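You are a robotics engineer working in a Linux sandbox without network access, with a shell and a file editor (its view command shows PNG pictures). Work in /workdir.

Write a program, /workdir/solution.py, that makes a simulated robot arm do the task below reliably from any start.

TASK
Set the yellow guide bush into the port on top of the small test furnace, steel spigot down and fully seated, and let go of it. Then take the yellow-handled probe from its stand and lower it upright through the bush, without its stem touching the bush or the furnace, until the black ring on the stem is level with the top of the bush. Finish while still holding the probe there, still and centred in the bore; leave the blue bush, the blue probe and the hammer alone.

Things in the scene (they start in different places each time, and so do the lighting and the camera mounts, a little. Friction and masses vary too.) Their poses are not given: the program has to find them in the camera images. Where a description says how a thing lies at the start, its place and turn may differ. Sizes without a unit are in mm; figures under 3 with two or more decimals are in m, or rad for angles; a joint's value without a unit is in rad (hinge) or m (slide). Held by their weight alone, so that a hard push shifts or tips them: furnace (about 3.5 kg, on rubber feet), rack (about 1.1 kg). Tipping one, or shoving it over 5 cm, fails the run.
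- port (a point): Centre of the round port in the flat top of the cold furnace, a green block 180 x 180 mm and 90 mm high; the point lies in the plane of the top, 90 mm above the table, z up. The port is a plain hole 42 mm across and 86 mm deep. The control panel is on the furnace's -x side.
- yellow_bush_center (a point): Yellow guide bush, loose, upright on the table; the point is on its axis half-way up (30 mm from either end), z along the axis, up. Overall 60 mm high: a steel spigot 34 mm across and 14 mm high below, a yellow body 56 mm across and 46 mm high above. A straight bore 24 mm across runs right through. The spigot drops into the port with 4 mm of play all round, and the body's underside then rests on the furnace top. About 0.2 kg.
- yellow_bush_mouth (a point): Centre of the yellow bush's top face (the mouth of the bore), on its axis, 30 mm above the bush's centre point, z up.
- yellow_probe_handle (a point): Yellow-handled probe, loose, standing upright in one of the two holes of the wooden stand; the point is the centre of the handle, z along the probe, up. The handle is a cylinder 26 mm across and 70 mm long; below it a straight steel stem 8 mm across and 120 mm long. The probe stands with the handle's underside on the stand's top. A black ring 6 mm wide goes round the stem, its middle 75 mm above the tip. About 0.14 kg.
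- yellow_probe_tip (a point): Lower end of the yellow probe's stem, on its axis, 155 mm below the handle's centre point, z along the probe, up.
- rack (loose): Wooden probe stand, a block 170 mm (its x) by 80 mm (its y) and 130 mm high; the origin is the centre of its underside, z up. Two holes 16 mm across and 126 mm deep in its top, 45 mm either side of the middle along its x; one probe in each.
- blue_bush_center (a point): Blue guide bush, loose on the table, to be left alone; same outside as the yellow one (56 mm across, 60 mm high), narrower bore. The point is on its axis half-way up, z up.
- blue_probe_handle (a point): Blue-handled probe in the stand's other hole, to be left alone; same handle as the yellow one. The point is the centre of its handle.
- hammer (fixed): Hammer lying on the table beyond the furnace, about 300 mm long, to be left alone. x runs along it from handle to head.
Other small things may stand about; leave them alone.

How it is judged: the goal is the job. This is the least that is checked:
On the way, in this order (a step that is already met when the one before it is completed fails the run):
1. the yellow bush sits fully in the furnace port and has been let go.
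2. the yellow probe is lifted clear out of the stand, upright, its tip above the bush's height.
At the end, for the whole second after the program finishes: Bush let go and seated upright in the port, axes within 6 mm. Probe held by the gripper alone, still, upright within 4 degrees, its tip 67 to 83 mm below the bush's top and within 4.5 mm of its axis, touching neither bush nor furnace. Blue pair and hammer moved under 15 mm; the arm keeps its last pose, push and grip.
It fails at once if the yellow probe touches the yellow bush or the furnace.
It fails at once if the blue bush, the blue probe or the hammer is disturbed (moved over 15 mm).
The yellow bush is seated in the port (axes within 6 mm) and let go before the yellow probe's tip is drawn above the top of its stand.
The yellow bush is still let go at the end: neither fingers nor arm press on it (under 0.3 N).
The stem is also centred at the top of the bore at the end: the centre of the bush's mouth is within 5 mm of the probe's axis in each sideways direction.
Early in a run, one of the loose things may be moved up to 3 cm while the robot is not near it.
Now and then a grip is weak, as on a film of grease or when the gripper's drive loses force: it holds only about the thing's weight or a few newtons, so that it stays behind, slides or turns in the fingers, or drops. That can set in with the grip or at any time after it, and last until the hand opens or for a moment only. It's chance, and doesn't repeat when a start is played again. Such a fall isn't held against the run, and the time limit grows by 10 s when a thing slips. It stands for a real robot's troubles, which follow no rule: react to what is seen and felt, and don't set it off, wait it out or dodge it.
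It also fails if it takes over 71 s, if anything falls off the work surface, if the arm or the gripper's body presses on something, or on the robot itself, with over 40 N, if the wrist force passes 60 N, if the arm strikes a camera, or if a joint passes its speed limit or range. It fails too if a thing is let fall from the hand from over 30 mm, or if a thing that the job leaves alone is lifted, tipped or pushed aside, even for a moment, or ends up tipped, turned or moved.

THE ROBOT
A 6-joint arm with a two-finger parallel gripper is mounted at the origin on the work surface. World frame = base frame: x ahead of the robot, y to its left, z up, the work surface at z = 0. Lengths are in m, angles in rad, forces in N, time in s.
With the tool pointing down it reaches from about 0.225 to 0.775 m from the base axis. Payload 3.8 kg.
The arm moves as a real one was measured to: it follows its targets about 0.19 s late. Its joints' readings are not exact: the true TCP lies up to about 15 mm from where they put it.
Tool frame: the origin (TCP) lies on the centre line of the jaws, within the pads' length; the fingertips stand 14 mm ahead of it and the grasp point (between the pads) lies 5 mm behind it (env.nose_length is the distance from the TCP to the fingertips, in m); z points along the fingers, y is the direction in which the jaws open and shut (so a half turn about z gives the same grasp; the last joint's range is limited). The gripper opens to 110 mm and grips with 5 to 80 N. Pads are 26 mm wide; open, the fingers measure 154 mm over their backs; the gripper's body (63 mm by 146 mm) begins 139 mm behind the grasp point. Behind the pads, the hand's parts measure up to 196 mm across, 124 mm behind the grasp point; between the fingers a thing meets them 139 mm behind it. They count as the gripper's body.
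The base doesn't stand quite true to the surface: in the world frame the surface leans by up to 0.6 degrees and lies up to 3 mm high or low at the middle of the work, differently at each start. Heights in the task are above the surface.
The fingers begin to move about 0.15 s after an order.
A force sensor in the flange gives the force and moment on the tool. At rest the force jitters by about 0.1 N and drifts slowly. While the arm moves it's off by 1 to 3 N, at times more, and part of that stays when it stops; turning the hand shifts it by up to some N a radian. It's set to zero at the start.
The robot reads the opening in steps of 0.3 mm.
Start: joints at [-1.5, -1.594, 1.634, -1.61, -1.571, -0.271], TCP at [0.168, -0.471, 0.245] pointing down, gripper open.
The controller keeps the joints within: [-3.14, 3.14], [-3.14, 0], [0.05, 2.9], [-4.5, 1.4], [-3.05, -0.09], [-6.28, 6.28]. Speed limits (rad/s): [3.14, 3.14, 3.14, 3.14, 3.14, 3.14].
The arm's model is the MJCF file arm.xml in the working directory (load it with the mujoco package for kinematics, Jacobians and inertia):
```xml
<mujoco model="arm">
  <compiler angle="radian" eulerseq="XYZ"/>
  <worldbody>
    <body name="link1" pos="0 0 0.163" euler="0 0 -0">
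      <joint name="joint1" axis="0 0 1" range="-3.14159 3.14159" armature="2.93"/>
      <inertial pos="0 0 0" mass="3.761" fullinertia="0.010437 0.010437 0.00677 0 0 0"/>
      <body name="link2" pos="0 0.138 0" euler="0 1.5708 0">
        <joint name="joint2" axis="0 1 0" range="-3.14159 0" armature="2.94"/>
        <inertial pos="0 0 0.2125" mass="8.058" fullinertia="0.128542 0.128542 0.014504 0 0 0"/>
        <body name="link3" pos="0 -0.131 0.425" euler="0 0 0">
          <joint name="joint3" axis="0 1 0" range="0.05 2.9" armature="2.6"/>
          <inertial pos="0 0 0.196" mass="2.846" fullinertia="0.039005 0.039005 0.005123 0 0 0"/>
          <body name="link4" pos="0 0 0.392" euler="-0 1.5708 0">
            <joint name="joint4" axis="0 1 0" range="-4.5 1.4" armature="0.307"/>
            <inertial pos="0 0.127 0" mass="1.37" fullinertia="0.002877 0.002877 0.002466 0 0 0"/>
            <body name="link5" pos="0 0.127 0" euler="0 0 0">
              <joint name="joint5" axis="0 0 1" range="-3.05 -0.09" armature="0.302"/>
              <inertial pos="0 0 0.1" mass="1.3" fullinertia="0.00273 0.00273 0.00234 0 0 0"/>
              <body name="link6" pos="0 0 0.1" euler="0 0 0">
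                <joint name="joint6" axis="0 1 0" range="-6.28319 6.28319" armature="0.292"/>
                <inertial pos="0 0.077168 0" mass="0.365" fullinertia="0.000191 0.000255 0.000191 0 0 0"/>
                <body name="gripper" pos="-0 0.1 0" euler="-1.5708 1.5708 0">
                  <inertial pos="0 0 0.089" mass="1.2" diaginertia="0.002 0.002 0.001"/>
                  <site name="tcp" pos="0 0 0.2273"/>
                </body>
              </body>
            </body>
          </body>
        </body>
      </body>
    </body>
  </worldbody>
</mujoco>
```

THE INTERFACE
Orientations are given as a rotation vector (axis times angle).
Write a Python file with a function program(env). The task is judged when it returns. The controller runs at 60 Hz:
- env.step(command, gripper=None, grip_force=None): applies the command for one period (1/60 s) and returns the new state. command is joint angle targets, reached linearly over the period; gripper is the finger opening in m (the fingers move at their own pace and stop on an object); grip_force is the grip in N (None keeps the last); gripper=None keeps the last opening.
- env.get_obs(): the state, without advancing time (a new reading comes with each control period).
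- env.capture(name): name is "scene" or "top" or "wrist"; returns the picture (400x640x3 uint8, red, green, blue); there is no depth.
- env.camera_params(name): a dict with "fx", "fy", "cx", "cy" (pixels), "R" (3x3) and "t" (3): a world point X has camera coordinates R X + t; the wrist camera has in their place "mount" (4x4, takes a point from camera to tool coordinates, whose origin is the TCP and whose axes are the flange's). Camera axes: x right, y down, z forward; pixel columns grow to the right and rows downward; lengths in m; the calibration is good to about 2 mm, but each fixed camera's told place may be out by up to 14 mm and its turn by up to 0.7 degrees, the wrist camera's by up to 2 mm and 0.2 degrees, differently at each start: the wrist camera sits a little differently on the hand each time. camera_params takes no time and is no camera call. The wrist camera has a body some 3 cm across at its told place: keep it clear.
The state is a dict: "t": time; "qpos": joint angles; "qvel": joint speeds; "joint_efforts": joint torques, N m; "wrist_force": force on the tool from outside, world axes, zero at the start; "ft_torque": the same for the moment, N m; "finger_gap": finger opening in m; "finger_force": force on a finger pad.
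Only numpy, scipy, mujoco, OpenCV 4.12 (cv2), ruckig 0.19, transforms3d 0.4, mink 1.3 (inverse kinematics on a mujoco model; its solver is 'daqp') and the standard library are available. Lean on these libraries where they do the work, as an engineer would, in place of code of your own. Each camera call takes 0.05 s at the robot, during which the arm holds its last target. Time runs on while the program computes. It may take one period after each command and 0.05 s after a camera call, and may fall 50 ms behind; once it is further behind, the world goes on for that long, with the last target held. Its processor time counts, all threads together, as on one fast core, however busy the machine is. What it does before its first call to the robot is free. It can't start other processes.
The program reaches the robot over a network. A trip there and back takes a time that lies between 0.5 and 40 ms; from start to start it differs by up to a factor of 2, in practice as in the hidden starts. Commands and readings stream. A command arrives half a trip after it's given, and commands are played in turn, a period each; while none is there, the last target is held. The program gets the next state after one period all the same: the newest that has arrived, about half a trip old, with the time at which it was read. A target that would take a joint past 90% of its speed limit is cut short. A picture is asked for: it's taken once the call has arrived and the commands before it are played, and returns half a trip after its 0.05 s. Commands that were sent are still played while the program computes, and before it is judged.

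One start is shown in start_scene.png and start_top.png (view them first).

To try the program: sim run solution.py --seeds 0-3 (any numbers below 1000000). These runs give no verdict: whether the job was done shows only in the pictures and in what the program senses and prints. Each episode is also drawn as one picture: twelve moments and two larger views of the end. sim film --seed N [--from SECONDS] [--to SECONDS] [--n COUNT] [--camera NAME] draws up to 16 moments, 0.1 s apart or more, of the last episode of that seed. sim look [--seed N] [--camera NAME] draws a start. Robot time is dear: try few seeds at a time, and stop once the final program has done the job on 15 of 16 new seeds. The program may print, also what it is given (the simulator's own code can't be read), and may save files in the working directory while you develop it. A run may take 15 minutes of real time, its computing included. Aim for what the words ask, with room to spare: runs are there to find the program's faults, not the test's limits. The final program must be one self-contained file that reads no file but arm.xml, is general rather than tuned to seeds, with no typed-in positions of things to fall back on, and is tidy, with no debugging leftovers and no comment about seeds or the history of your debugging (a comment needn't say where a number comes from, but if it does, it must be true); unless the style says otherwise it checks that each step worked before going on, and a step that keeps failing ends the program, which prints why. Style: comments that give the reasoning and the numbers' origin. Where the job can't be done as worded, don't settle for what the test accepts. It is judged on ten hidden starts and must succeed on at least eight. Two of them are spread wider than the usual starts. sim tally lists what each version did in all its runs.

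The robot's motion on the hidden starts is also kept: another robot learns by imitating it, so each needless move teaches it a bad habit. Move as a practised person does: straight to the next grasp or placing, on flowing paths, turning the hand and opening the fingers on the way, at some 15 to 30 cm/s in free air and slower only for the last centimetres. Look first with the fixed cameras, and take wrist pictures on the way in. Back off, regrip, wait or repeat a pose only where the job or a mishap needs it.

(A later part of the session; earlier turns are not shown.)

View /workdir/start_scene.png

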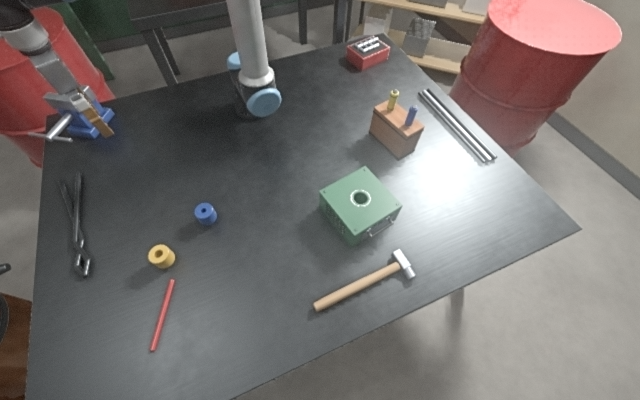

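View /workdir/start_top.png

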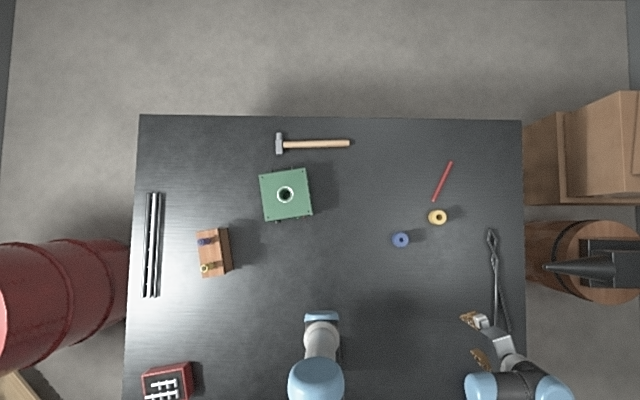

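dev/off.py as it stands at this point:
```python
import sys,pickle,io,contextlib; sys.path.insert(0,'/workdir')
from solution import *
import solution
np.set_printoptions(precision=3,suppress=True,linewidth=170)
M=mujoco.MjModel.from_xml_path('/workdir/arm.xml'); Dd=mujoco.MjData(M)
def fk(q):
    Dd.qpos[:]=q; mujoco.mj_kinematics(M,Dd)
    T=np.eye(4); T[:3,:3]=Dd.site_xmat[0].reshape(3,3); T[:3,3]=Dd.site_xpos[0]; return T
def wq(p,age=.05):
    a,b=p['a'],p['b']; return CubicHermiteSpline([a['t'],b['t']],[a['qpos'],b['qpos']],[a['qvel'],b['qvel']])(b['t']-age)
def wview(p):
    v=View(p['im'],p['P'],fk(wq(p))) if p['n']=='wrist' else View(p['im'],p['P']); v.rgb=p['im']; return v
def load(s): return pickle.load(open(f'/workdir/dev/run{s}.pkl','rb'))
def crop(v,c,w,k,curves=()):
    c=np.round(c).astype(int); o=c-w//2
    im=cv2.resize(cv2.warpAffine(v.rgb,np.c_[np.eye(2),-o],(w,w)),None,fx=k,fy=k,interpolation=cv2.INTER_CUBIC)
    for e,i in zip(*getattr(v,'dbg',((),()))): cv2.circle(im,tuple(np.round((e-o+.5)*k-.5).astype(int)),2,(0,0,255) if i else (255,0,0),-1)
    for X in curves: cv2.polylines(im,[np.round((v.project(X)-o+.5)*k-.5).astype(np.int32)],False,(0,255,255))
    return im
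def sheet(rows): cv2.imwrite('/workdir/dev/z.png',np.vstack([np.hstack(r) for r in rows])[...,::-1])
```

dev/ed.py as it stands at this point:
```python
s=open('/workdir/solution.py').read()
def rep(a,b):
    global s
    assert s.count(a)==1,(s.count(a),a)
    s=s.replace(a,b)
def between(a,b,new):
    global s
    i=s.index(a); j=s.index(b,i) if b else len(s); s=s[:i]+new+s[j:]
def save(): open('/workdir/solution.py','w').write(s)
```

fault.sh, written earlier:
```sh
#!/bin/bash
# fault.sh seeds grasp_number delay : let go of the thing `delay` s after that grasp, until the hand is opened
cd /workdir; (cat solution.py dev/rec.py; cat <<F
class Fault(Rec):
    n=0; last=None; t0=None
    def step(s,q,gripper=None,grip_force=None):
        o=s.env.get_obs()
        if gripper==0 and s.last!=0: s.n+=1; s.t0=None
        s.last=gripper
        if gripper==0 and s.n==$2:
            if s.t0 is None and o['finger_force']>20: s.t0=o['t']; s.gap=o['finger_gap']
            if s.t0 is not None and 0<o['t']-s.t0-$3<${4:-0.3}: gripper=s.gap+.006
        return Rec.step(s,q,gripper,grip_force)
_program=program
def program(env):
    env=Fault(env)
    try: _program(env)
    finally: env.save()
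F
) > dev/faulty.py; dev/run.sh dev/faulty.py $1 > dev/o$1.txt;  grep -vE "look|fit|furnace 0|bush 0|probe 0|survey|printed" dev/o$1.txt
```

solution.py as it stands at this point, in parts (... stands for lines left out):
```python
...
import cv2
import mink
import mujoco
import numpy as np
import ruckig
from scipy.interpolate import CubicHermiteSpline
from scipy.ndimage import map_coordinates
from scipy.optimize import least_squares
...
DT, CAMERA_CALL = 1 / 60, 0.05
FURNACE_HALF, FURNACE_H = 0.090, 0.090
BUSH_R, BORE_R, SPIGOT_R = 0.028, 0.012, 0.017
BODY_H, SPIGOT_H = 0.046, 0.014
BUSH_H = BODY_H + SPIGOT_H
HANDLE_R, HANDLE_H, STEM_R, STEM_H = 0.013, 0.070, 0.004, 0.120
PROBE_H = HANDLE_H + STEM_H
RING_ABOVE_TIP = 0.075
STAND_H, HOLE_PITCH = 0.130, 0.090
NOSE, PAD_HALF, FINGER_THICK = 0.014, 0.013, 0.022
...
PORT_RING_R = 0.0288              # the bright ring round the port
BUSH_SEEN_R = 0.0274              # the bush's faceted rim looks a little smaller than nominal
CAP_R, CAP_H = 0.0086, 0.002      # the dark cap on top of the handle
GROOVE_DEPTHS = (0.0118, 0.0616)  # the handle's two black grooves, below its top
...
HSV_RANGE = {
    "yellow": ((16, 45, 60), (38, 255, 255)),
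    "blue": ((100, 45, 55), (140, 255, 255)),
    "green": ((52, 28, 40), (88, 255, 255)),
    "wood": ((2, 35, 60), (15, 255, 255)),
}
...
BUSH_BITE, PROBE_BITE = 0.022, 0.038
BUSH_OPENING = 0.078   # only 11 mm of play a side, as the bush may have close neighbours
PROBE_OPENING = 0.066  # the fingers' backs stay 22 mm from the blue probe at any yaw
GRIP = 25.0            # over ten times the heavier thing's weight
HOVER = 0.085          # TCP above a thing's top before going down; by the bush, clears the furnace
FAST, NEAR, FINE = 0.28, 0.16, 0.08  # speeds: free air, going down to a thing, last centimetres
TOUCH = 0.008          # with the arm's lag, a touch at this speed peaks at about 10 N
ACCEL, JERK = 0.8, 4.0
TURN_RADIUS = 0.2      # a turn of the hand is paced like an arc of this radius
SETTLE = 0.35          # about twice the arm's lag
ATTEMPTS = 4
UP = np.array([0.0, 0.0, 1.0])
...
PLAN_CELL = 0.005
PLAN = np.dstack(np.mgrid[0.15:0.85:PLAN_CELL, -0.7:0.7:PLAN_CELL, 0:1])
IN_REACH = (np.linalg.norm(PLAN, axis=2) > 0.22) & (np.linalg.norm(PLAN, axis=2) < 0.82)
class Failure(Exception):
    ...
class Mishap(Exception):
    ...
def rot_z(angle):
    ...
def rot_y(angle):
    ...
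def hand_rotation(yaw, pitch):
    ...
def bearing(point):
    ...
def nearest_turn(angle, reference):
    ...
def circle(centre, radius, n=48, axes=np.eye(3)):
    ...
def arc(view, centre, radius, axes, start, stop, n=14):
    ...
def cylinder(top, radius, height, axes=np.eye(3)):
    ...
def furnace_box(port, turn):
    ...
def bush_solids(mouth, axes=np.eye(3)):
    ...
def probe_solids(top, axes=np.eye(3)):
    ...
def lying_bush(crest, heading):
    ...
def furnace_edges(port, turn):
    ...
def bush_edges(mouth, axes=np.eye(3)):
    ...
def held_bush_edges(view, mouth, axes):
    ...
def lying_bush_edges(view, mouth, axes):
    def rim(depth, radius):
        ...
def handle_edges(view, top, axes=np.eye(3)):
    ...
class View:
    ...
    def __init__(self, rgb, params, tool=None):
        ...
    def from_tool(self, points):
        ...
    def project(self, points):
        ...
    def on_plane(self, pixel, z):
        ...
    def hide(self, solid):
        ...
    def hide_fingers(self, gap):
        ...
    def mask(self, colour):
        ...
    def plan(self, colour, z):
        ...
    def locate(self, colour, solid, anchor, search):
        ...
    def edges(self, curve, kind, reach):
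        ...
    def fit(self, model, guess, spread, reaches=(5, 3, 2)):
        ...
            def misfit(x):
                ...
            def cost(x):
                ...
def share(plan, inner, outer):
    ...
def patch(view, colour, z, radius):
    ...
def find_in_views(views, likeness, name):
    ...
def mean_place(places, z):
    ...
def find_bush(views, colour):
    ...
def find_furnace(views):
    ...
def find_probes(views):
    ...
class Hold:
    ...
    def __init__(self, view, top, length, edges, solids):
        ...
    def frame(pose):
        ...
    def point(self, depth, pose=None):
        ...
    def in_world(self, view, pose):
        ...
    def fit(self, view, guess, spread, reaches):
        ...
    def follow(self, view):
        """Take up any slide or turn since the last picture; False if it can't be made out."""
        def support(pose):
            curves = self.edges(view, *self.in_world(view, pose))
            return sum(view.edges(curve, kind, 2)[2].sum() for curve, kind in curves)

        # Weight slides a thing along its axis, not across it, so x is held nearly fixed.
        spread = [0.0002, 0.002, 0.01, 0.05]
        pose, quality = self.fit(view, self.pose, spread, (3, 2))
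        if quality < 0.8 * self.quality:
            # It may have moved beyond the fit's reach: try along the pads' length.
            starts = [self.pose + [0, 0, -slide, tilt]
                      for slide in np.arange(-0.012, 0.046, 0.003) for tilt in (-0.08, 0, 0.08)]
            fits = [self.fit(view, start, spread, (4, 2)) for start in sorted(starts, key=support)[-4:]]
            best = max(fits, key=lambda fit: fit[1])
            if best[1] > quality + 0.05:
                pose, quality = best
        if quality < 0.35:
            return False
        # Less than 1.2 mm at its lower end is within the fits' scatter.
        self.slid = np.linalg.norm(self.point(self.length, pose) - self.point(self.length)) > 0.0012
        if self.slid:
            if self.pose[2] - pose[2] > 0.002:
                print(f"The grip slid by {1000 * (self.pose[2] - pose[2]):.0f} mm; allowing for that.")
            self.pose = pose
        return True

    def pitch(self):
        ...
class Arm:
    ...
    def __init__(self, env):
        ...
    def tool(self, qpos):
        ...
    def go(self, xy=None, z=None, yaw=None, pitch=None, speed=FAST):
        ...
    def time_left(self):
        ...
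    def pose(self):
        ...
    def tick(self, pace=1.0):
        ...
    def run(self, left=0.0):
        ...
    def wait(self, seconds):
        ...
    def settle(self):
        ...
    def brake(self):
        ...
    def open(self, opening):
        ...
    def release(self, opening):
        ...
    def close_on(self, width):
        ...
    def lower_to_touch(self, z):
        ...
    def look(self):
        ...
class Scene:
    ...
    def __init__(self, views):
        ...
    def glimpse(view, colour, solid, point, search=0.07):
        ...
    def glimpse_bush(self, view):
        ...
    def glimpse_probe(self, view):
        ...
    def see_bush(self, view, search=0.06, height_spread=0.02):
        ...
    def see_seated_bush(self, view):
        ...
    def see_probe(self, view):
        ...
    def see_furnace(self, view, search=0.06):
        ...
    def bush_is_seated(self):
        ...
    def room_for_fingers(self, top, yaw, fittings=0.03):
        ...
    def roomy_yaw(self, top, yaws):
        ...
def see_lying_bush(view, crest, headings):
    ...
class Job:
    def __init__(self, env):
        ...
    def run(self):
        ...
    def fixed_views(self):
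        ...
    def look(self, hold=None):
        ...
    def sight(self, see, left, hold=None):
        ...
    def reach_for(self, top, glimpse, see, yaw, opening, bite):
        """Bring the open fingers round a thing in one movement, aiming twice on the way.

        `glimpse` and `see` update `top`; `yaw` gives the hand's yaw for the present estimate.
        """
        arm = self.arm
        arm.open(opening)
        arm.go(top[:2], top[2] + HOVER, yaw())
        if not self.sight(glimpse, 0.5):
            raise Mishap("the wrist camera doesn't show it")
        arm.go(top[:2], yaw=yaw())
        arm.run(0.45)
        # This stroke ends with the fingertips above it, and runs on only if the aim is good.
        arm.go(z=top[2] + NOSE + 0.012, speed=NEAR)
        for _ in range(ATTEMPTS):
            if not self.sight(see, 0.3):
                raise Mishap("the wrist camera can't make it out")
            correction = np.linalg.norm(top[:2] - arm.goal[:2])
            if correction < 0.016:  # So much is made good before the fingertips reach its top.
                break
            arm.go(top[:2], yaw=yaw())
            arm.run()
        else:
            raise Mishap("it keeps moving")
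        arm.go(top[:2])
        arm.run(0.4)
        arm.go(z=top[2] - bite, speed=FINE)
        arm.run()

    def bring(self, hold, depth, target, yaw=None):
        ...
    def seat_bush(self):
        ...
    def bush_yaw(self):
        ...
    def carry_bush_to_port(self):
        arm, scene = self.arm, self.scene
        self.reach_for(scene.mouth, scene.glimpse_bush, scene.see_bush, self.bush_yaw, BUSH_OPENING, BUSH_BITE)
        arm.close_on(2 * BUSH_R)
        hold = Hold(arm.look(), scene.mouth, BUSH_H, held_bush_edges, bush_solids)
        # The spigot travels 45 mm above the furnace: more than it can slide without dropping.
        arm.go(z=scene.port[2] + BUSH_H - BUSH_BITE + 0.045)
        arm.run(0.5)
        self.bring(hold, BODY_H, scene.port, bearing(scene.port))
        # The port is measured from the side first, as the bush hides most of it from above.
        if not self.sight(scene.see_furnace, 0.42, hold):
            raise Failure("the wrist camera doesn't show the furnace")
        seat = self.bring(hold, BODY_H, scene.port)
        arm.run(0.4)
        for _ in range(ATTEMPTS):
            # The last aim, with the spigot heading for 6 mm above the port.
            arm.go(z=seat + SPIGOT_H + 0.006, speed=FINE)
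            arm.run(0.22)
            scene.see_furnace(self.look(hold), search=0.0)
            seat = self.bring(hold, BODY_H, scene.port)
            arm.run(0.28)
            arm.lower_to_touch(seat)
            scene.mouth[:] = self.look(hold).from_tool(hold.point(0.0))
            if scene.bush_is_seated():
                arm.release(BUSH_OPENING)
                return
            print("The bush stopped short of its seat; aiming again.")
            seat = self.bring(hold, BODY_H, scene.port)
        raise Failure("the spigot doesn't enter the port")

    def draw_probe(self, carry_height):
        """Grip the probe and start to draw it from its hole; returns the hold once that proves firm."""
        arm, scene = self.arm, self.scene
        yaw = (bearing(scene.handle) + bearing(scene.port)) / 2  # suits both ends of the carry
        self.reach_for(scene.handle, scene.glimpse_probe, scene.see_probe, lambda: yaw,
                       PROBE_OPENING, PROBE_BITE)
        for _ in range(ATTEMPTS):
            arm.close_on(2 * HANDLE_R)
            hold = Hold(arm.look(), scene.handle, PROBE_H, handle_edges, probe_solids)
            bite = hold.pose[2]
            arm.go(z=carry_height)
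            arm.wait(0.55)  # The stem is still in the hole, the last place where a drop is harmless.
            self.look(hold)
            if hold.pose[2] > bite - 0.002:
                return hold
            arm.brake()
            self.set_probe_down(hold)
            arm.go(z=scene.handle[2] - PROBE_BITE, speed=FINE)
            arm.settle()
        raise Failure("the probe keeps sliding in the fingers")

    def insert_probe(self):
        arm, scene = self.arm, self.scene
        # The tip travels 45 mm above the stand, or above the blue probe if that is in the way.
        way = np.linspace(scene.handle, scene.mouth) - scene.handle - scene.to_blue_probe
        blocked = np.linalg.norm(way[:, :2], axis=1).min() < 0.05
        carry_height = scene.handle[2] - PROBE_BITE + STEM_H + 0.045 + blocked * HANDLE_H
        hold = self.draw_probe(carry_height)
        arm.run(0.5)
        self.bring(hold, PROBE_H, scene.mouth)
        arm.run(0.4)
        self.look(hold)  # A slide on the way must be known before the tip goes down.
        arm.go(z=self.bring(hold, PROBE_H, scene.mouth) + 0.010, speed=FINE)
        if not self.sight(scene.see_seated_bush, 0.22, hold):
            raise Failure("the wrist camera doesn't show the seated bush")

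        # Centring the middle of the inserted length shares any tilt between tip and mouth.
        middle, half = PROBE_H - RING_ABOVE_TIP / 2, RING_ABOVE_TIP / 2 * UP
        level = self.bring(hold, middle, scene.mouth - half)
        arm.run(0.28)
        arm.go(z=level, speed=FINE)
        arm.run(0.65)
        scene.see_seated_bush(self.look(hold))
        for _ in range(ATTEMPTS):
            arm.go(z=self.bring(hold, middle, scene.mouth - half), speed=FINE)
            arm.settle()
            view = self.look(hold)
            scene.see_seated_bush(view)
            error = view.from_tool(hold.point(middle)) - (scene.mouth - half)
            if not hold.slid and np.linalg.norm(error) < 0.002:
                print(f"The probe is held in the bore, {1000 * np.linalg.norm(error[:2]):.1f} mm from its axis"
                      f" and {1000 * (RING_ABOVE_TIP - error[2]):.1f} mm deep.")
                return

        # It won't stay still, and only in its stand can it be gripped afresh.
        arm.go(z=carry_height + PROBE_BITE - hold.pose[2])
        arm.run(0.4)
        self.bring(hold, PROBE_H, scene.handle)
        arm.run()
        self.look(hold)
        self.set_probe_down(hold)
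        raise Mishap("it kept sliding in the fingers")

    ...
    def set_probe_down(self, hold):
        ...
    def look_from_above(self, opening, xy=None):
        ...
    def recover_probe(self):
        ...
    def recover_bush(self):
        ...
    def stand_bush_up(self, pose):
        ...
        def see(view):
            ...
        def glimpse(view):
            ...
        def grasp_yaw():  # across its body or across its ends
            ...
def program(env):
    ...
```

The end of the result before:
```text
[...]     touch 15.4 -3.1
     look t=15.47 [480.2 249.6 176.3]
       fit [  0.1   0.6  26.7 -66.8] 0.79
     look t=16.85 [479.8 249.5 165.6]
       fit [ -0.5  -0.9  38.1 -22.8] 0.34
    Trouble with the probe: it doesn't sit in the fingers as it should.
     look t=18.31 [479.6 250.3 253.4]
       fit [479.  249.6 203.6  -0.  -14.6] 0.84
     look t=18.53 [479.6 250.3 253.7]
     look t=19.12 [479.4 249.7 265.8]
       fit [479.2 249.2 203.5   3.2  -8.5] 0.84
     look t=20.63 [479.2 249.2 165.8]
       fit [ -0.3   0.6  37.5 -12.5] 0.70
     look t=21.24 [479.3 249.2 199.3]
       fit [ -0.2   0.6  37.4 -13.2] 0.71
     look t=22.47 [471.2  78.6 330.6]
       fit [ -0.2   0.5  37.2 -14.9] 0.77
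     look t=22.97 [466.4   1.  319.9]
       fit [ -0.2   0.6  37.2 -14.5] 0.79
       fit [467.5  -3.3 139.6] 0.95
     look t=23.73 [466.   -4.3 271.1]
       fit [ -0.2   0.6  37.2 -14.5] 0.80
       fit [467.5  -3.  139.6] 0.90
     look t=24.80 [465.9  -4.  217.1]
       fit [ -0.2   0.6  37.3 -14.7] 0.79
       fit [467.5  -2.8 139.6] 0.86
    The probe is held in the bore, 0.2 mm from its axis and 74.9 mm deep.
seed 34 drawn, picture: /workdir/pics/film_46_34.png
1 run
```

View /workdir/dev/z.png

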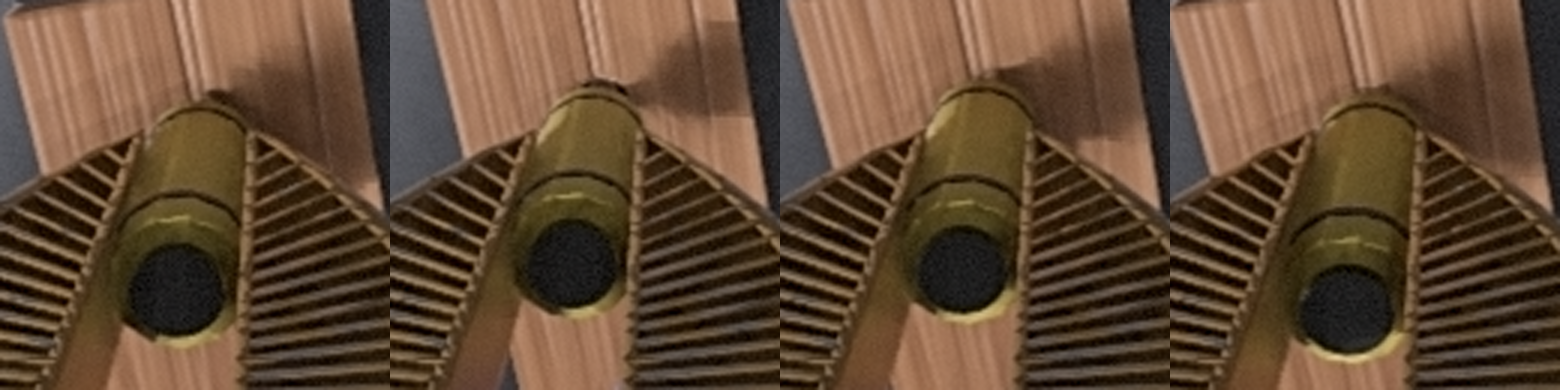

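```bash
cd /workdir; cat > dev/t13.py <<'E'
from off import *
from multiprocessing import Pool
def with_tip(view, top, axes):
    end = arc(view, top - PROBE_H * axes[:, 2], STEM_R, axes, -80, 80, 12)
    return handle_edges(view, top, axes) + [(end, "step")]
def one(a):
    s,kind=a; P=load(s)['pics']; g=.0535 if kind=='bush' else .0235
    I=[i for i,p in enumerate(P) if abs(p['b']['finger_gap']-g)<.0015]; out=[]
    V=[wview(P[i]) for i in I]; T=V[0].tool[:3,3]; rng=np.random.default_rng(s)
    h=Hold(V[0],T+.0217*UP,BUSH_H,held_bush_edges,0) if kind=='bush' else Hold(V[0],T+.0377*UP,PROBE_H,handle_edges,0)
    p0=h.pose.copy()
    if kind=='tip': h.edges=with_tip
    for v in V[1:3]:
        for tl in(0,0,0,.04,-.04):
            d=rng.uniform(.001,.025); h.pose=p0+[0,0,d,tl]
            with contextlib.redirect_stdout(io.StringIO()): ok=h.follow(v)
            e=(h.point(h.length)-h.point(h.length,p0))*1e3; out.append((abs(tl),ok,abs(e[0]),abs(e[2])))
    return out
for kind in sys.argv[1:]:
    R=np.array(sum(Pool(4).map(one,[(s,kind) for s in(10,11,12,13,14,15,16,17,18,20,23,24,25)]),[]))
    for t in(0,.04):
        r=R[R[:,0]==t]; print(kind,t,len(r),'ok',r[:,1].mean(),'x',np.percentile(r[:,2],[50,90,97,100]),'z',np.percentile(r[:,3],[50,90,97,100]))
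E
python dev/t13.py bush probe tip; cd dev; python - <<'E'
from ed import *
between('''            # It may have moved beyond''','''        if quality < 0.35:
            return False''','''            # It may have slid beyond the fit's reach: try along the pads' length. A turn can
            # mimic part of a slide, so a fit that needs one must be clearly the better.
            starts = [self.pose - [0, 0, slide, 0] for slide in np.arange(-0.012, 0.046, 0.002)]
            fits = [self.fit(view, start, spread, (3, 2)) for start in sorted(starts, key=support)[-4:]]
            pose, quality = max(fits + [(pose, quality + 0.05)],
                                key=lambda fit: fit[1] - 2 * abs(fit[0][3] - self.pose[3]))
''')
rep('arm.go(z=scene.handle[2] - PROBE_BITE, speed=FINE)','arm.go(scene.handle[:2], scene.handle[2] - PROBE_BITE, pitch=0.0, speed=FINE)')
save()
E
cd ..; echo; python dev/t13.py bush probe tip
```

```text
bush 0 78 ok 1.0 x [0.113 0.271 0.452 0.75 ] z [0.308 0.677 0.82  0.883]
bush 0.04 52 ok 1.0 x [0.105 0.252 0.485 0.713] z [0.313 0.682 0.776 0.846]
probe 0 78 ok 1.0 x [0.238 0.488 0.654 0.79 ] z [0.193 0.39  0.565 1.063]
probe 0.04 52 ok 1.0 x [0.18  0.391 0.489 0.579] z [0.17  0.332 0.423 0.528]
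tip 0 78 ok 1.0 x [0.26  0.694 0.96  1.012] z [0.235 0.442 0.585 1.063]
tip 0.04 52 ok 1.0 x [0.283 0.739 1.582 3.954] z [0.213 0.413 0.867 2.371]

bush 0 78 ok 1.0 x [0.085 0.213 0.276 0.419] z [0.296 0.636 0.797 0.841]
bush 0.04 52 ok 1.0 x [0.106 0.242 0.488 0.713] z [0.316 0.712 0.807 0.859]
probe 0 78 ok 1.0 x [0.083 0.25  0.293 0.345] z [0.154 0.276 0.401 1.063]
probe 0.04 52 ok 1.0 x [0.149 0.358 0.446 0.556] z [0.159 0.301 0.371 0.489]
tip 0 78 ok 1.0 x [0.249 0.696 0.954 0.986] z [0.233 0.442 0.572 1.063]
tip 0.04 52 ok 1.0 x [0.37  4.823 6.968 7.932] z [0.242 1.907 2.752 2.934]
```

```bash
cd /workdir; sed -i 's/scene.mouth) + 0.010, speed=FINE)/scene.mouth) + 0.010, speed=NEAR)/' solution.py; cat > dev/t14.py <<'E'
from off import *
P=[p for p in load(34)['pics'] if 11.5<p['b']['t']<13]; v=wview(P[0]); h=Hold(v,v.tool[:3,3]+.0378*UP,PROBE_H,handle_edges,0); h.follow(wview(P[1])); print(h.pose*1e3)
E
python dev/t14.py; dev/fault.sh 34 2 0.3 0.04; sed 's/0<o\[.t.\]-s.t0-$3<${4:-0.3}/o["t"]-s.t0>$3 and (o["t"]-s.t0-$3)%0.8<.0165/' dev/fault.sh > dev/creep.sh; bash dev/creep.sh 35 2 3.9
```

```text
The grip slid by 10 mm; allowing for that.
[  0.039   0.61   27.194 -13.663]
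seed 34: ran (21.58 s, 0.18 s of it while the program computed)
  peaks (forces smoothed over 0.04 s; joint_speed as a share of its limit): {'wrist_N': 10.63, 'joint_speed': 0.2}
    touch 7.6333 -1.5
    The bush is seated, 0.8 mm from the port's axis.
    The grip slid by 10 mm; allowing for that.
    touch 14.6583 -0.3
    The probe is held in the bore, 0.3 mm from its axis and 74.9 mm deep.
seed 34 drawn, picture: /workdir/pics/film_47_34.png
1 run
seed 35: ran (17.82 s, 0.13 s of it while the program computed)
  peaks (forces smoothed over 0.04 s; joint_speed as a share of its limit): {'wrist_N': 5.69, 'joint_speed': 0.22}
    touch 7.05 -1.7
    The bush is seated, 0.5 mm from the port's axis.
    The probe is held in the bore, 0.3 mm from its axis and 74.9 mm deep.
seed 35 drawn, picture: /workdir/pics/film_48_35.png
1 run
```

```bash
cd /workdir; (cat solution.py dev/rec.py; cat <<'F'
_fo=Hold.follow; first=[]
def fo(self,v):
    r=_fo(self,v)
    if self.length>.1:
        first.append(self)
        if self is first[0]: self.slid=True
    return r
Hold.follow=fo
F
) > dev/faulty.py; sim run dev/faulty.py --seeds 35 | grep -vE "look|fit"; python -m pyflakes solution.py 2>&1 | head; awk 'length>112' solution.py; grep -n -iE "DEV|seed" solution.py; wc -l solution.py
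```

```text
seed 35: ran (37.34 s, 0.07 s of it while the program computed)
  peaks (forces smoothed over 0.04 s; joint_speed as a share of its limit): {'wrist_N': 8.61, 'joint_speed': 0.22}
  printed:
    touch 6.8833 0.1
    The bush is seated, 0.4 mm from the port's axis.
    touch 27.2583 0.2
    Trouble with the probe: it kept sliding in the fingers.
    The probe is held in the bore, 0.2 mm from its axis and 74.9 mm deep.
seed 35 drawn, picture: /workdir/pics/film_49_35.png
1 run
1015 solution.py
```

```bash
cd /workdir/dev; python - <<'E'
from ed import *
between('''    def insert_probe''','''        self.bring(hold, PROBE_H, scene.mouth)\n        arm.run(0.4)''','''    def skirt_blue_probe(self):
        """If the blue probe stands by the way between stand and bush, curve past it at 55 mm."""
        scene = self.scene
        way = rot_z(bearing(scene.mouth - scene.handle))
        ahead, aside, _ = scene.to_blue_probe @ way
        if ahead > 0 and abs(aside) < 0.045:
            self.arm.go((scene.handle + way @ [ahead, aside - np.copysign(0.055, aside), 0])[:2])
            self.arm.run(0.55)

    def insert_probe(self):
        arm, scene = self.arm, self.scene
        # The tip travels 45 mm above the stand, and so 39 mm above the seated bush.
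        carry_height = scene.handle[2] - PROBE_BITE + STEM_H + 0.045
        hold = self.draw_probe(carry_height)
        arm.run(0.5)
        self.skirt_blue_probe()
''')
rep('''        arm.run(0.4)
        self.bring(hold, PROBE_H, scene.handle)''','''        arm.run(0.4)
        self.skirt_blue_probe()
        self.bring(hold, PROBE_H, scene.handle)''')
rep('''            if self.pose[2] - pose[2] > 0.002:
                print(f"The grip slid by {1000 * (self.pose[2] - pose[2]):.0f} mm; allowing for that.")''','''            if self.pose[2] - pose[2] > 0.002:
                print(f"The thing in the fingers slid by {1000 * (self.pose[2] - pose[2]):.0f} mm.")''')
save()
E
cd ..; grep -E "^\s*(def|class) " solution.py | sed 's/(.*//' | sort | uniq -d; (cat solution.py dev/rec.py; cat <<'F'
_s=Job.skirt_blue_probe
def sk(self):
    d=(self.scene.mouth-self.scene.handle)*[1,1,0]; self.scene.to_blue_probe=d/np.linalg.norm(d)*.09; B.append((self.scene.handle+self.scene.to_blue_probe,len(self.env.log))); _s(self)
Job.skirt_blue_probe=sk; B=[]
_program=program
def program(env):
    env=Rec(env); _program(env); a=Arm(env)
    print('closest',min(np.linalg.norm(a.tool(o['qpos'])[:2,3]-B[0][0][:2]) for *_,o in env.log[B[0][1]:]))
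F
) > dev/faulty.py; sim run dev/faulty.py --seeds 36 | grep -vE "look|fit"
```

```text
    def __init__
    def fit
    def look
    def run
seed 36: ran (18.12 s, 0.18 s of it while the program computed)
  peaks (forces smoothed over 0.04 s; joint_speed as a share of its limit): {'wrist_N': 12.48, 'joint_speed': 0.38}
  printed:
    touch 7.575 -0.1
    The bush is seated, 0.6 mm from the port's axis.
    The probe is held in the bore, 0.0 mm from its axis and 74.9 mm deep.
    closest 0.041770292648919134
seed 36 drawn, picture: /workdir/pics/film_50_36.png
1 run
```

```bash
cd /workdir; sim run solution.py --seeds 1000-1007 | grep -v printed
```

```text
seed 1000: ran (16.99 s, 0.07 s of it while the program computed)
  peaks (forces smoothed over 0.04 s; joint_speed as a share of its limit): {'wrist_N': 7.7, 'joint_speed': 0.2}
    The bush is seated, 0.2 mm from the port's axis.
    The probe is held in the bore, 0.1 mm from its axis and 75.0 mm deep.
seed 1001: ran (18.09 s, 0.08 s of it while the program computed)
  peaks (forces smoothed over 0.04 s; joint_speed as a share of its limit): {'wrist_N': 6.71, 'joint_speed': 0.2}
    The bush is seated, 0.4 mm from the port's axis.
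    The probe is held in the bore, 0.3 mm from its axis and 75.1 mm deep.
seed 1002: ran (26.09 s, 0.13 s of it while the program computed)
  peaks (forces smoothed over 0.04 s; joint_speed as a share of its limit): {'wrist_N': 11.54, 'joint_speed': 0.23}
    The bush is seated, 0.3 mm from the port's axis.
    The thing in the fingers slid by 30 mm.
    Trouble with the probe: it slipped out of the fingers.
    The thing in the fingers slid by 5 mm.
    The probe is held in the bore, 0.2 mm from its axis and 75.0 mm deep.
seed 1003: ran (17.63 s, 0.08 s of it while the program computed)
  peaks (forces smoothed over 0.04 s; joint_speed as a share of its limit): {'wrist_N': 11.25, 'joint_speed': 0.22}
    The bush is seated, 0.3 mm from the port's axis.
    The probe is held in the bore, 0.2 mm from its axis and 74.9 mm deep.
seed 1004: ran (16.94 s, 0.08 s of it while the program computed)
  peaks (forces smoothed over 0.04 s; joint_speed as a share of its limit): {'wrist_N': 8.47, 'joint_speed': 0.2}
    The bush is seated, 0.4 mm from the port's axis.
    The probe is held in the bore, 0.4 mm from its axis and 75.0 mm deep.
seed 1005: ran (17.22 s, 0.07 s of it while the program computed)
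  peaks (forces smoothed over 0.04 s; joint_speed as a share of its limit): {'wrist_N': 7.78, 'joint_speed': 0.21}
    The bush is seated, 0.7 mm from the port's axis.
    The probe is held in the bore, 0.1 mm from its axis and 75.0 mm deep.
seed 1006: ran (17.17 s, 0.34 s of it while the program computed)
  peaks (forces smoothed over 0.04 s; joint_speed as a share of its limit): {'wrist_N': 15.63, 'joint_speed': 0.21}
    The bush is seated, 0.3 mm from the port's axis.
    The probe is held in the bore, 0.2 mm from its axis and 75.0 mm deep.
seed 1007: ran (16.79 s, 0.07 s of it while the program computed)
  peaks (forces smoothed over 0.04 s; joint_speed as a share of its limit): {'wrist_N': 7.87, 'joint_speed': 0.2}
    The thing in the fingers slid by 3 mm.
    The bush is seated, 0.8 mm from the port's axis.
    The probe is held in the bore, 0.1 mm from its axis and 75.0 mm deep.
seed 1000 drawn, picture: /workdir/pics/film_58_1000.png
seed 1001 drawn, picture: /workdir/pics/film_58_1001.png
seed 1002 drawn, picture: /workdir/pics/film_58_1002.png
seed 1003 drawn, picture: /workdir/pics/film_58_1003.png
seed 1004 drawn, picture: /workdir/pics/film_58_1004.png
seed 1005 drawn, picture: /workdir/pics/film_58_1005.png
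seed 1006 drawn, picture: /workdir/pics/film_58_1006.png
seed 1007 drawn, picture: /workdir/pics/film_58_1007.png
8 run
```

```bash
cd /workdir; sim run solution.py --seeds 1008-1015 | grep -v printed; sim film --seed 1002 --from 11.5 --to 21 --n 16; sim tally | tail -4; python - <<'E'
import cv2,glob,numpy as np
im=[cv2.imread(glob.glob(f'pics/film_*_{s}.png')[0])[800:1020,170:390] for s in range(1000,1016)]
im=[cv2.resize(i,None,fx=1.8,fy=1.8,interpolation=cv2.INTER_CUBIC) for i in im]
cv2.imwrite('dev/z.png',np.vstack([np.hstack(im[i:i+4]) for i in range(0,16,4)]))
E
```

View /workdir/dev/z.png

View /workdir/pics/part_0_1002.png

```text
seed 1008: ran (18.14 s, 0.07 s of it while the program computed)
  peaks (forces smoothed over 0.04 s; joint_speed as a share of its limit): {'wrist_N': 6.5, 'joint_speed': 0.2}
    The bush is seated, 0.4 mm from the port's axis.
    The probe is held in the bore, 0.3 mm from its axis and 75.0 mm deep.
seed 1009: ran (18.89 s, 0.24 s of it while the program computed)
  peaks (forces smoothed over 0.04 s; joint_speed as a share of its limit): {'wrist_N': 8.32, 'joint_speed': 0.21}
    The bush is seated, 0.1 mm from the port's axis.
    The probe is held in the bore, 0.4 mm from its axis and 75.0 mm deep.
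seed 1010: ran (18.42 s, 0.07 s of it while the program computed)
  peaks (forces smoothed over 0.04 s; joint_speed as a share of its limit): {'wrist_N': 10.11, 'joint_speed': 0.24}
    The bush is seated, 1.1 mm from the port's axis.
    The probe is held in the bore, 0.3 mm from its axis and 75.0 mm deep.
seed 1011: ran (17.11 s, 0.08 s of it while the program computed)
  peaks (forces smoothed over 0.04 s; joint_speed as a share of its limit): {'wrist_N': 8.57, 'joint_speed': 0.21}
    The bush is seated, 0.1 mm from the port's axis.
    The probe is held in the bore, 0.2 mm from its axis and 75.0 mm deep.
seed 1012: ran (17.6 s, 0.07 s of it while the program computed)
  peaks (forces smoothed over 0.04 s; joint_speed as a share of its limit): {'wrist_N': 3.77, 'joint_speed': 0.2}
    The bush is seated, 0.9 mm from the port's axis.
    The probe is held in the bore, 0.2 mm from its axis and 75.0 mm deep.
seed 1013: ran (18.99 s, 0.07 s of it while the program computed)
  peaks (forces smoothed over 0.04 s; joint_speed as a share of its limit): {'wrist_N': 10.12, 'joint_speed': 0.23}
    The bush is seated, 0.2 mm from the port's axis.
    The probe is held in the bore, 0.3 mm from its axis and 75.0 mm deep.
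seed 1014: ran (18.62 s, 0.07 s of it while the program computed)
  peaks (forces smoothed over 0.04 s; joint_speed as a share of its limit): {'wrist_N': 7.19, 'joint_speed': 0.24}
    The bush is seated, 0.5 mm from the port's axis.
    The probe is held in the bore, 0.1 mm from its axis and 75.0 mm deep.
seed 1015: ran (18.62 s, 0.13 s of it while the program computed)
  peaks (forces smoothed over 0.04 s; joint_speed as a share of its limit): {'wrist_N': 9.28, 'joint_speed': 0.33}
    The bush is seated, 1.0 mm from the port's axis.
    The probe is held in the bore, 0.2 mm from its axis and 75.0 mm deep.
seed 1008 drawn, picture: /workdir/pics/film_66_1008.png
seed 1009 drawn, picture: /workdir/pics/film_66_1009.png
seed 1010 drawn, picture: /workdir/pics/film_66_1010.png
seed 1011 drawn, picture: /workdir/pics/film_66_1011.png
seed 1012 drawn, picture: /workdir/pics/film_66_1012.png
seed 1013 drawn, picture: /workdir/pics/film_66_1013.png
seed 1014 drawn, picture: /workdir/pics/film_66_1014.png
seed 1015 drawn, picture: /workdir/pics/film_66_1015.png
8 run
picture: /workdir/pics/part_1_1002.png
version 16, dev/faulty.py: 1 runs, on seeds 35; peak wrist force 6 N, highest fall 0 mm, largest shift of a thing to be left alone 0 mm
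version 17, dev/faulty.py: 1 runs, on seeds 35; peak wrist force 9 N, highest fall 0 mm, largest shift of a thing to be left alone 0 mm
version 18, dev/faulty.py: 1 runs, on seeds 36; peak wrist force 12 N, highest fall 0 mm, largest shift of a thing to be left alone 0 mm
version 19, solution.py as it stands: 16 runs, on seeds 1000-1015; peak wrist force 16 N, highest fall 0 mm, largest shift of a thing to be left alone 0 mm
```

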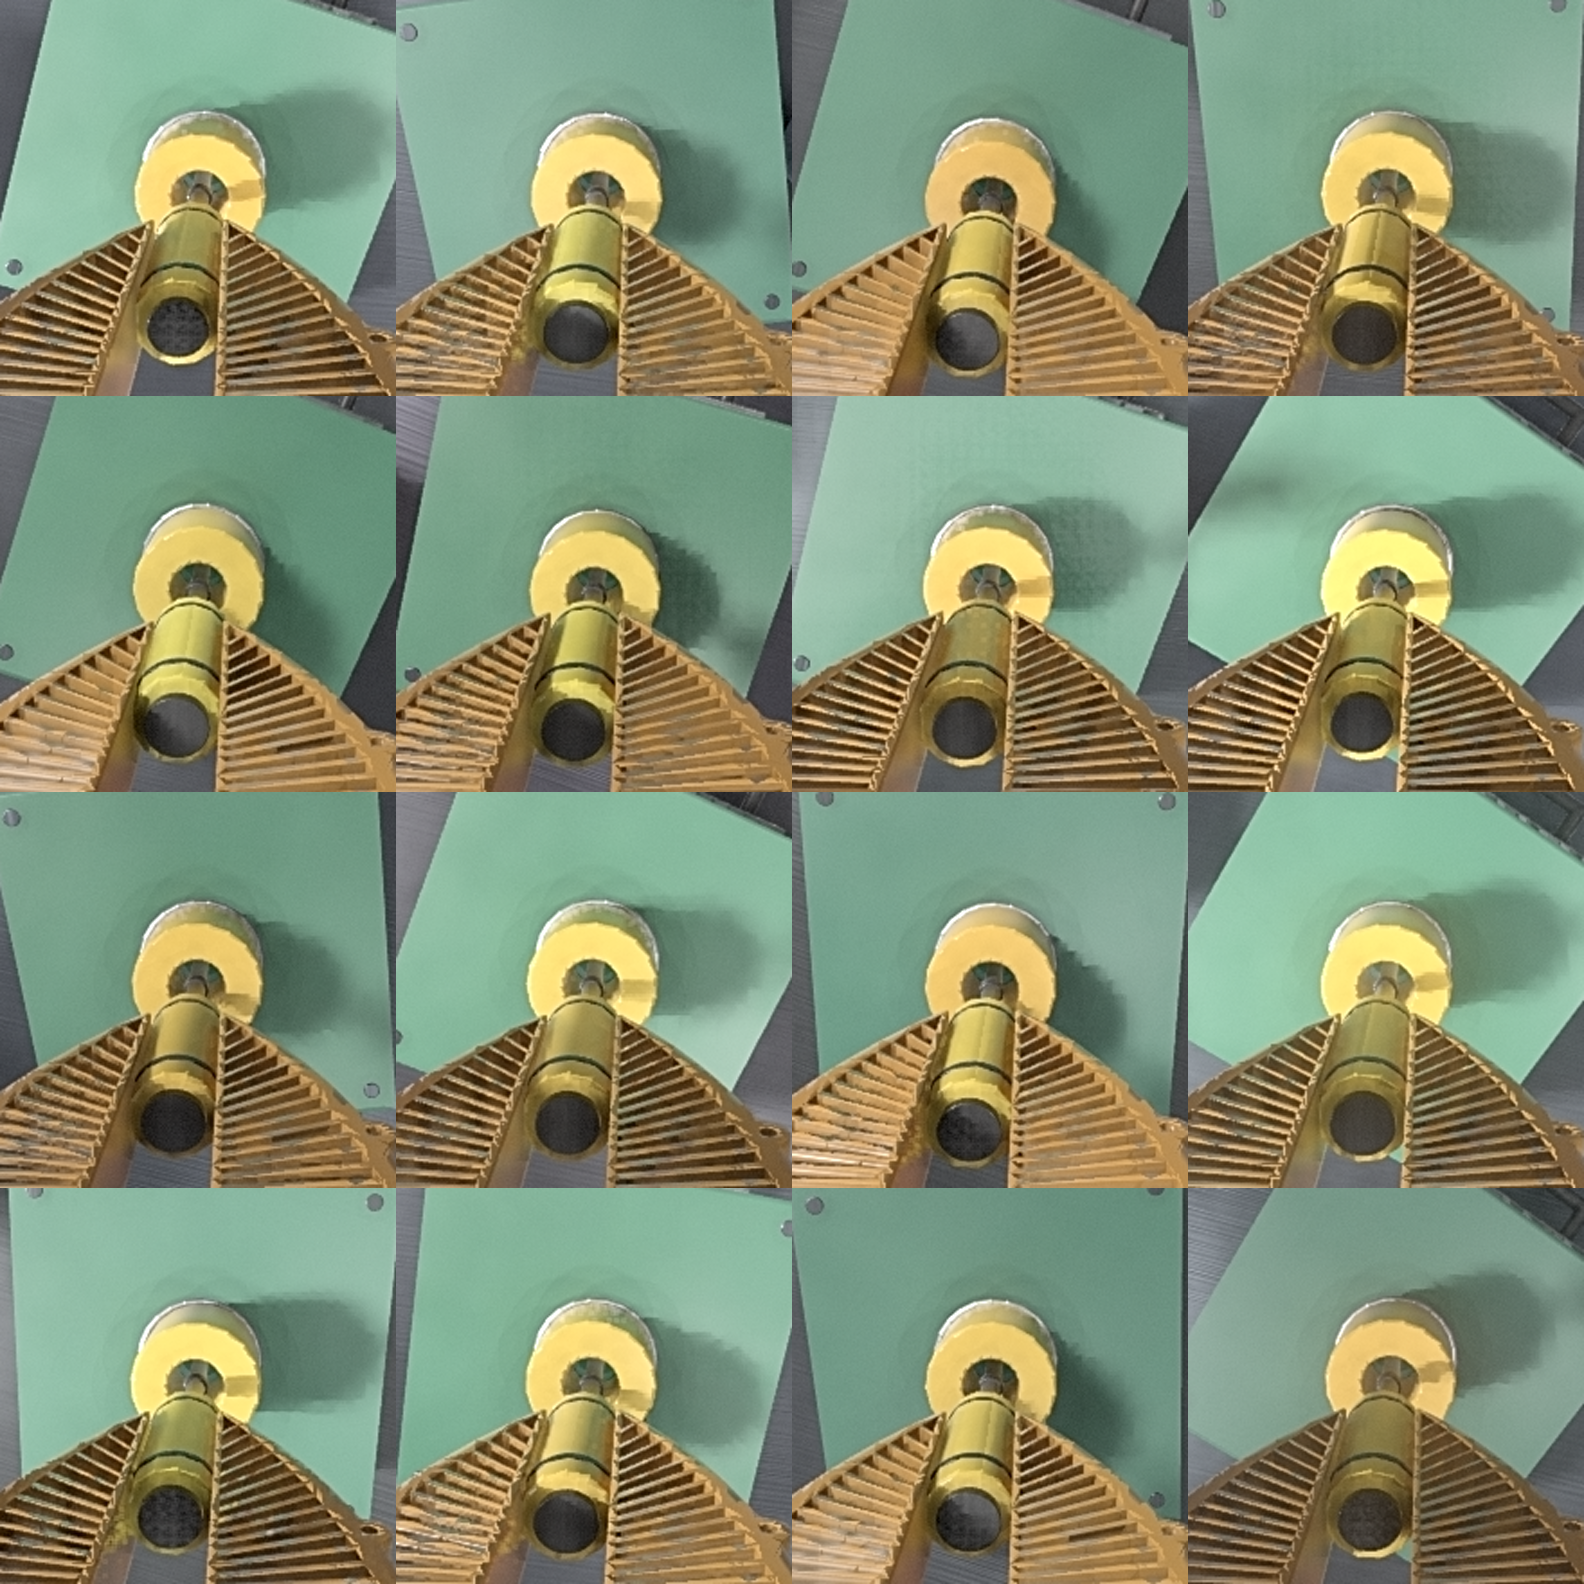

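```text
The path /workdir/pics/part_0_1002.png does not exist. Please provide a valid path.
```

View /workdir/pics/part_1_1002.png

```bash
cd /workdir; sim tally; grep -nE "open\(|import |pickle" solution.py
```

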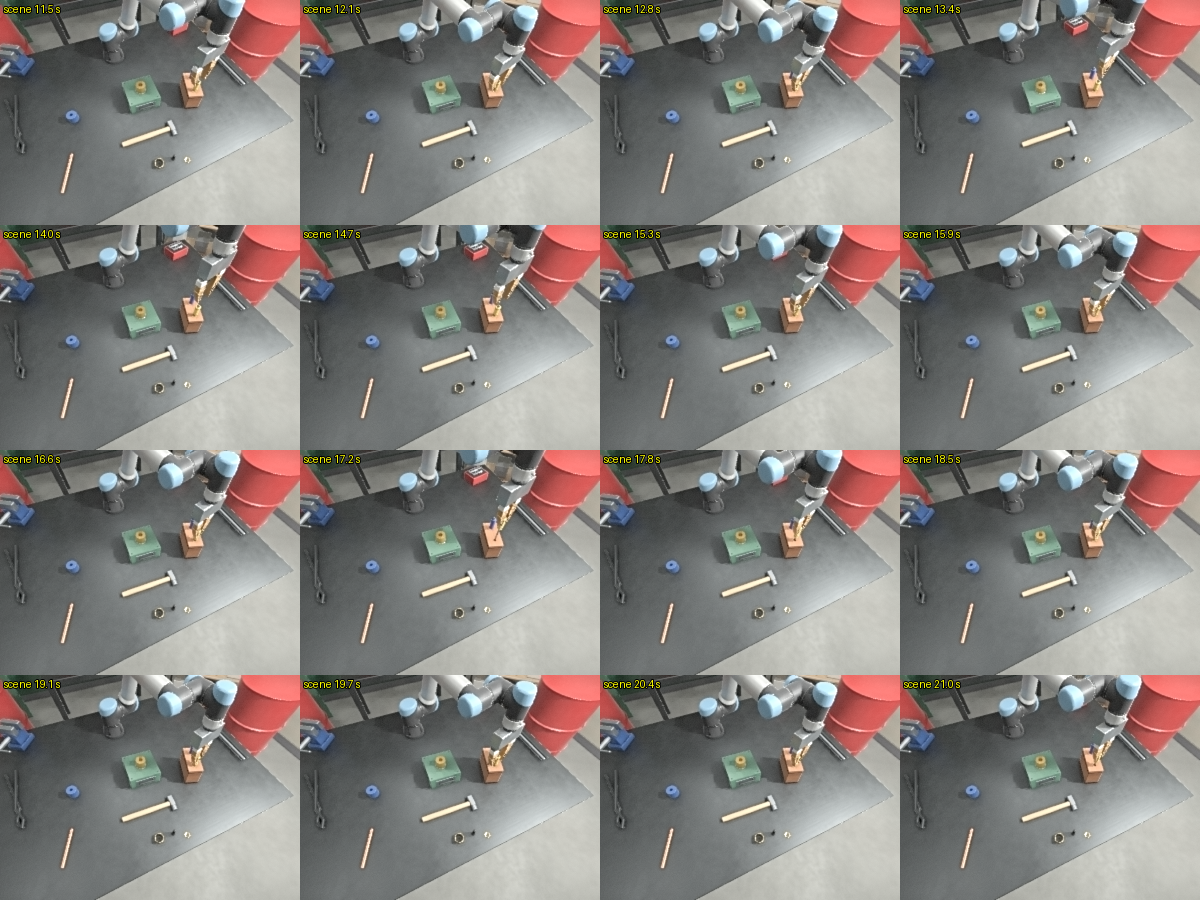

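```text
versions 1-7: 35 runs
version 8, dev/faulty.py: 2 runs, on seeds 26-27; peak wrist force 6 N, highest fall 105 mm, largest shift of a thing to be left alone 0 mm
version 9, dev/faulty.py: 1 runs, on seeds 28; peak wrist force 8 N, highest fall 2 mm, largest shift of a thing to be left alone 0 mm
version 10, dev/faulty.py: 1 runs, on seeds 29; peak wrist force 12 N, highest fall 49 mm, largest shift of a thing to be left alone 0 mm
version 11, dev/faulty.py: 2 runs, on seeds 26-27; peak wrist force 11 N, highest fall 106 mm, largest shift of a thing to be left alone 0 mm
version 12, dev/faulty.py: 1 runs, on seeds 30; peak wrist force 8 N, highest fall 110 mm, largest shift of a thing to be left alone 0 mm
version 13, dev/faulty.py: 3 runs, on seeds 31-33; peak wrist force 18 N, highest fall 105 mm, largest shift of a thing to be left alone 0 mm
version 14, dev/faulty.py: 1 runs, on seeds 34; peak wrist force 11 N, highest fall 0 mm, largest shift of a thing to be left alone 0 mm
version 15, dev/faulty.py: 1 runs, on seeds 34; peak wrist force 11 N, highest fall 1 mm, largest shift of a thing to be left alone 0 mm
version 16, dev/faulty.py: 1 runs, on seeds 35; peak wrist force 6 N, highest fall 0 mm, largest shift of a thing to be left alone 0 mm
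version 17, dev/faulty.py: 1 runs, on seeds 35; peak wrist force 9 N, highest fall 0 mm, largest shift of a thing to be left alone 0 mm
version 18, dev/faulty.py: 1 runs, on seeds 36; peak wrist force 12 N, highest fall 0 mm, largest shift of a thing to be left alone 0 mm
version 19, solution.py as it stands: 16 runs, on seeds 1000-1015; peak wrist force 16 N, highest fall 0 mm, largest shift of a thing to be left alone 0 mm
10:import cv2
11:import mink
12:import mujoco
13:import numpy as np
14:import ruckig
15:from scipy.interpolate import CubicHermiteSpline
16:from scipy.ndimage import map_coordinates
17:from scipy.optimize import least_squares
531:    def open(self, opening):
535:        self.open(opening)
740:        arm.open(opening)
```

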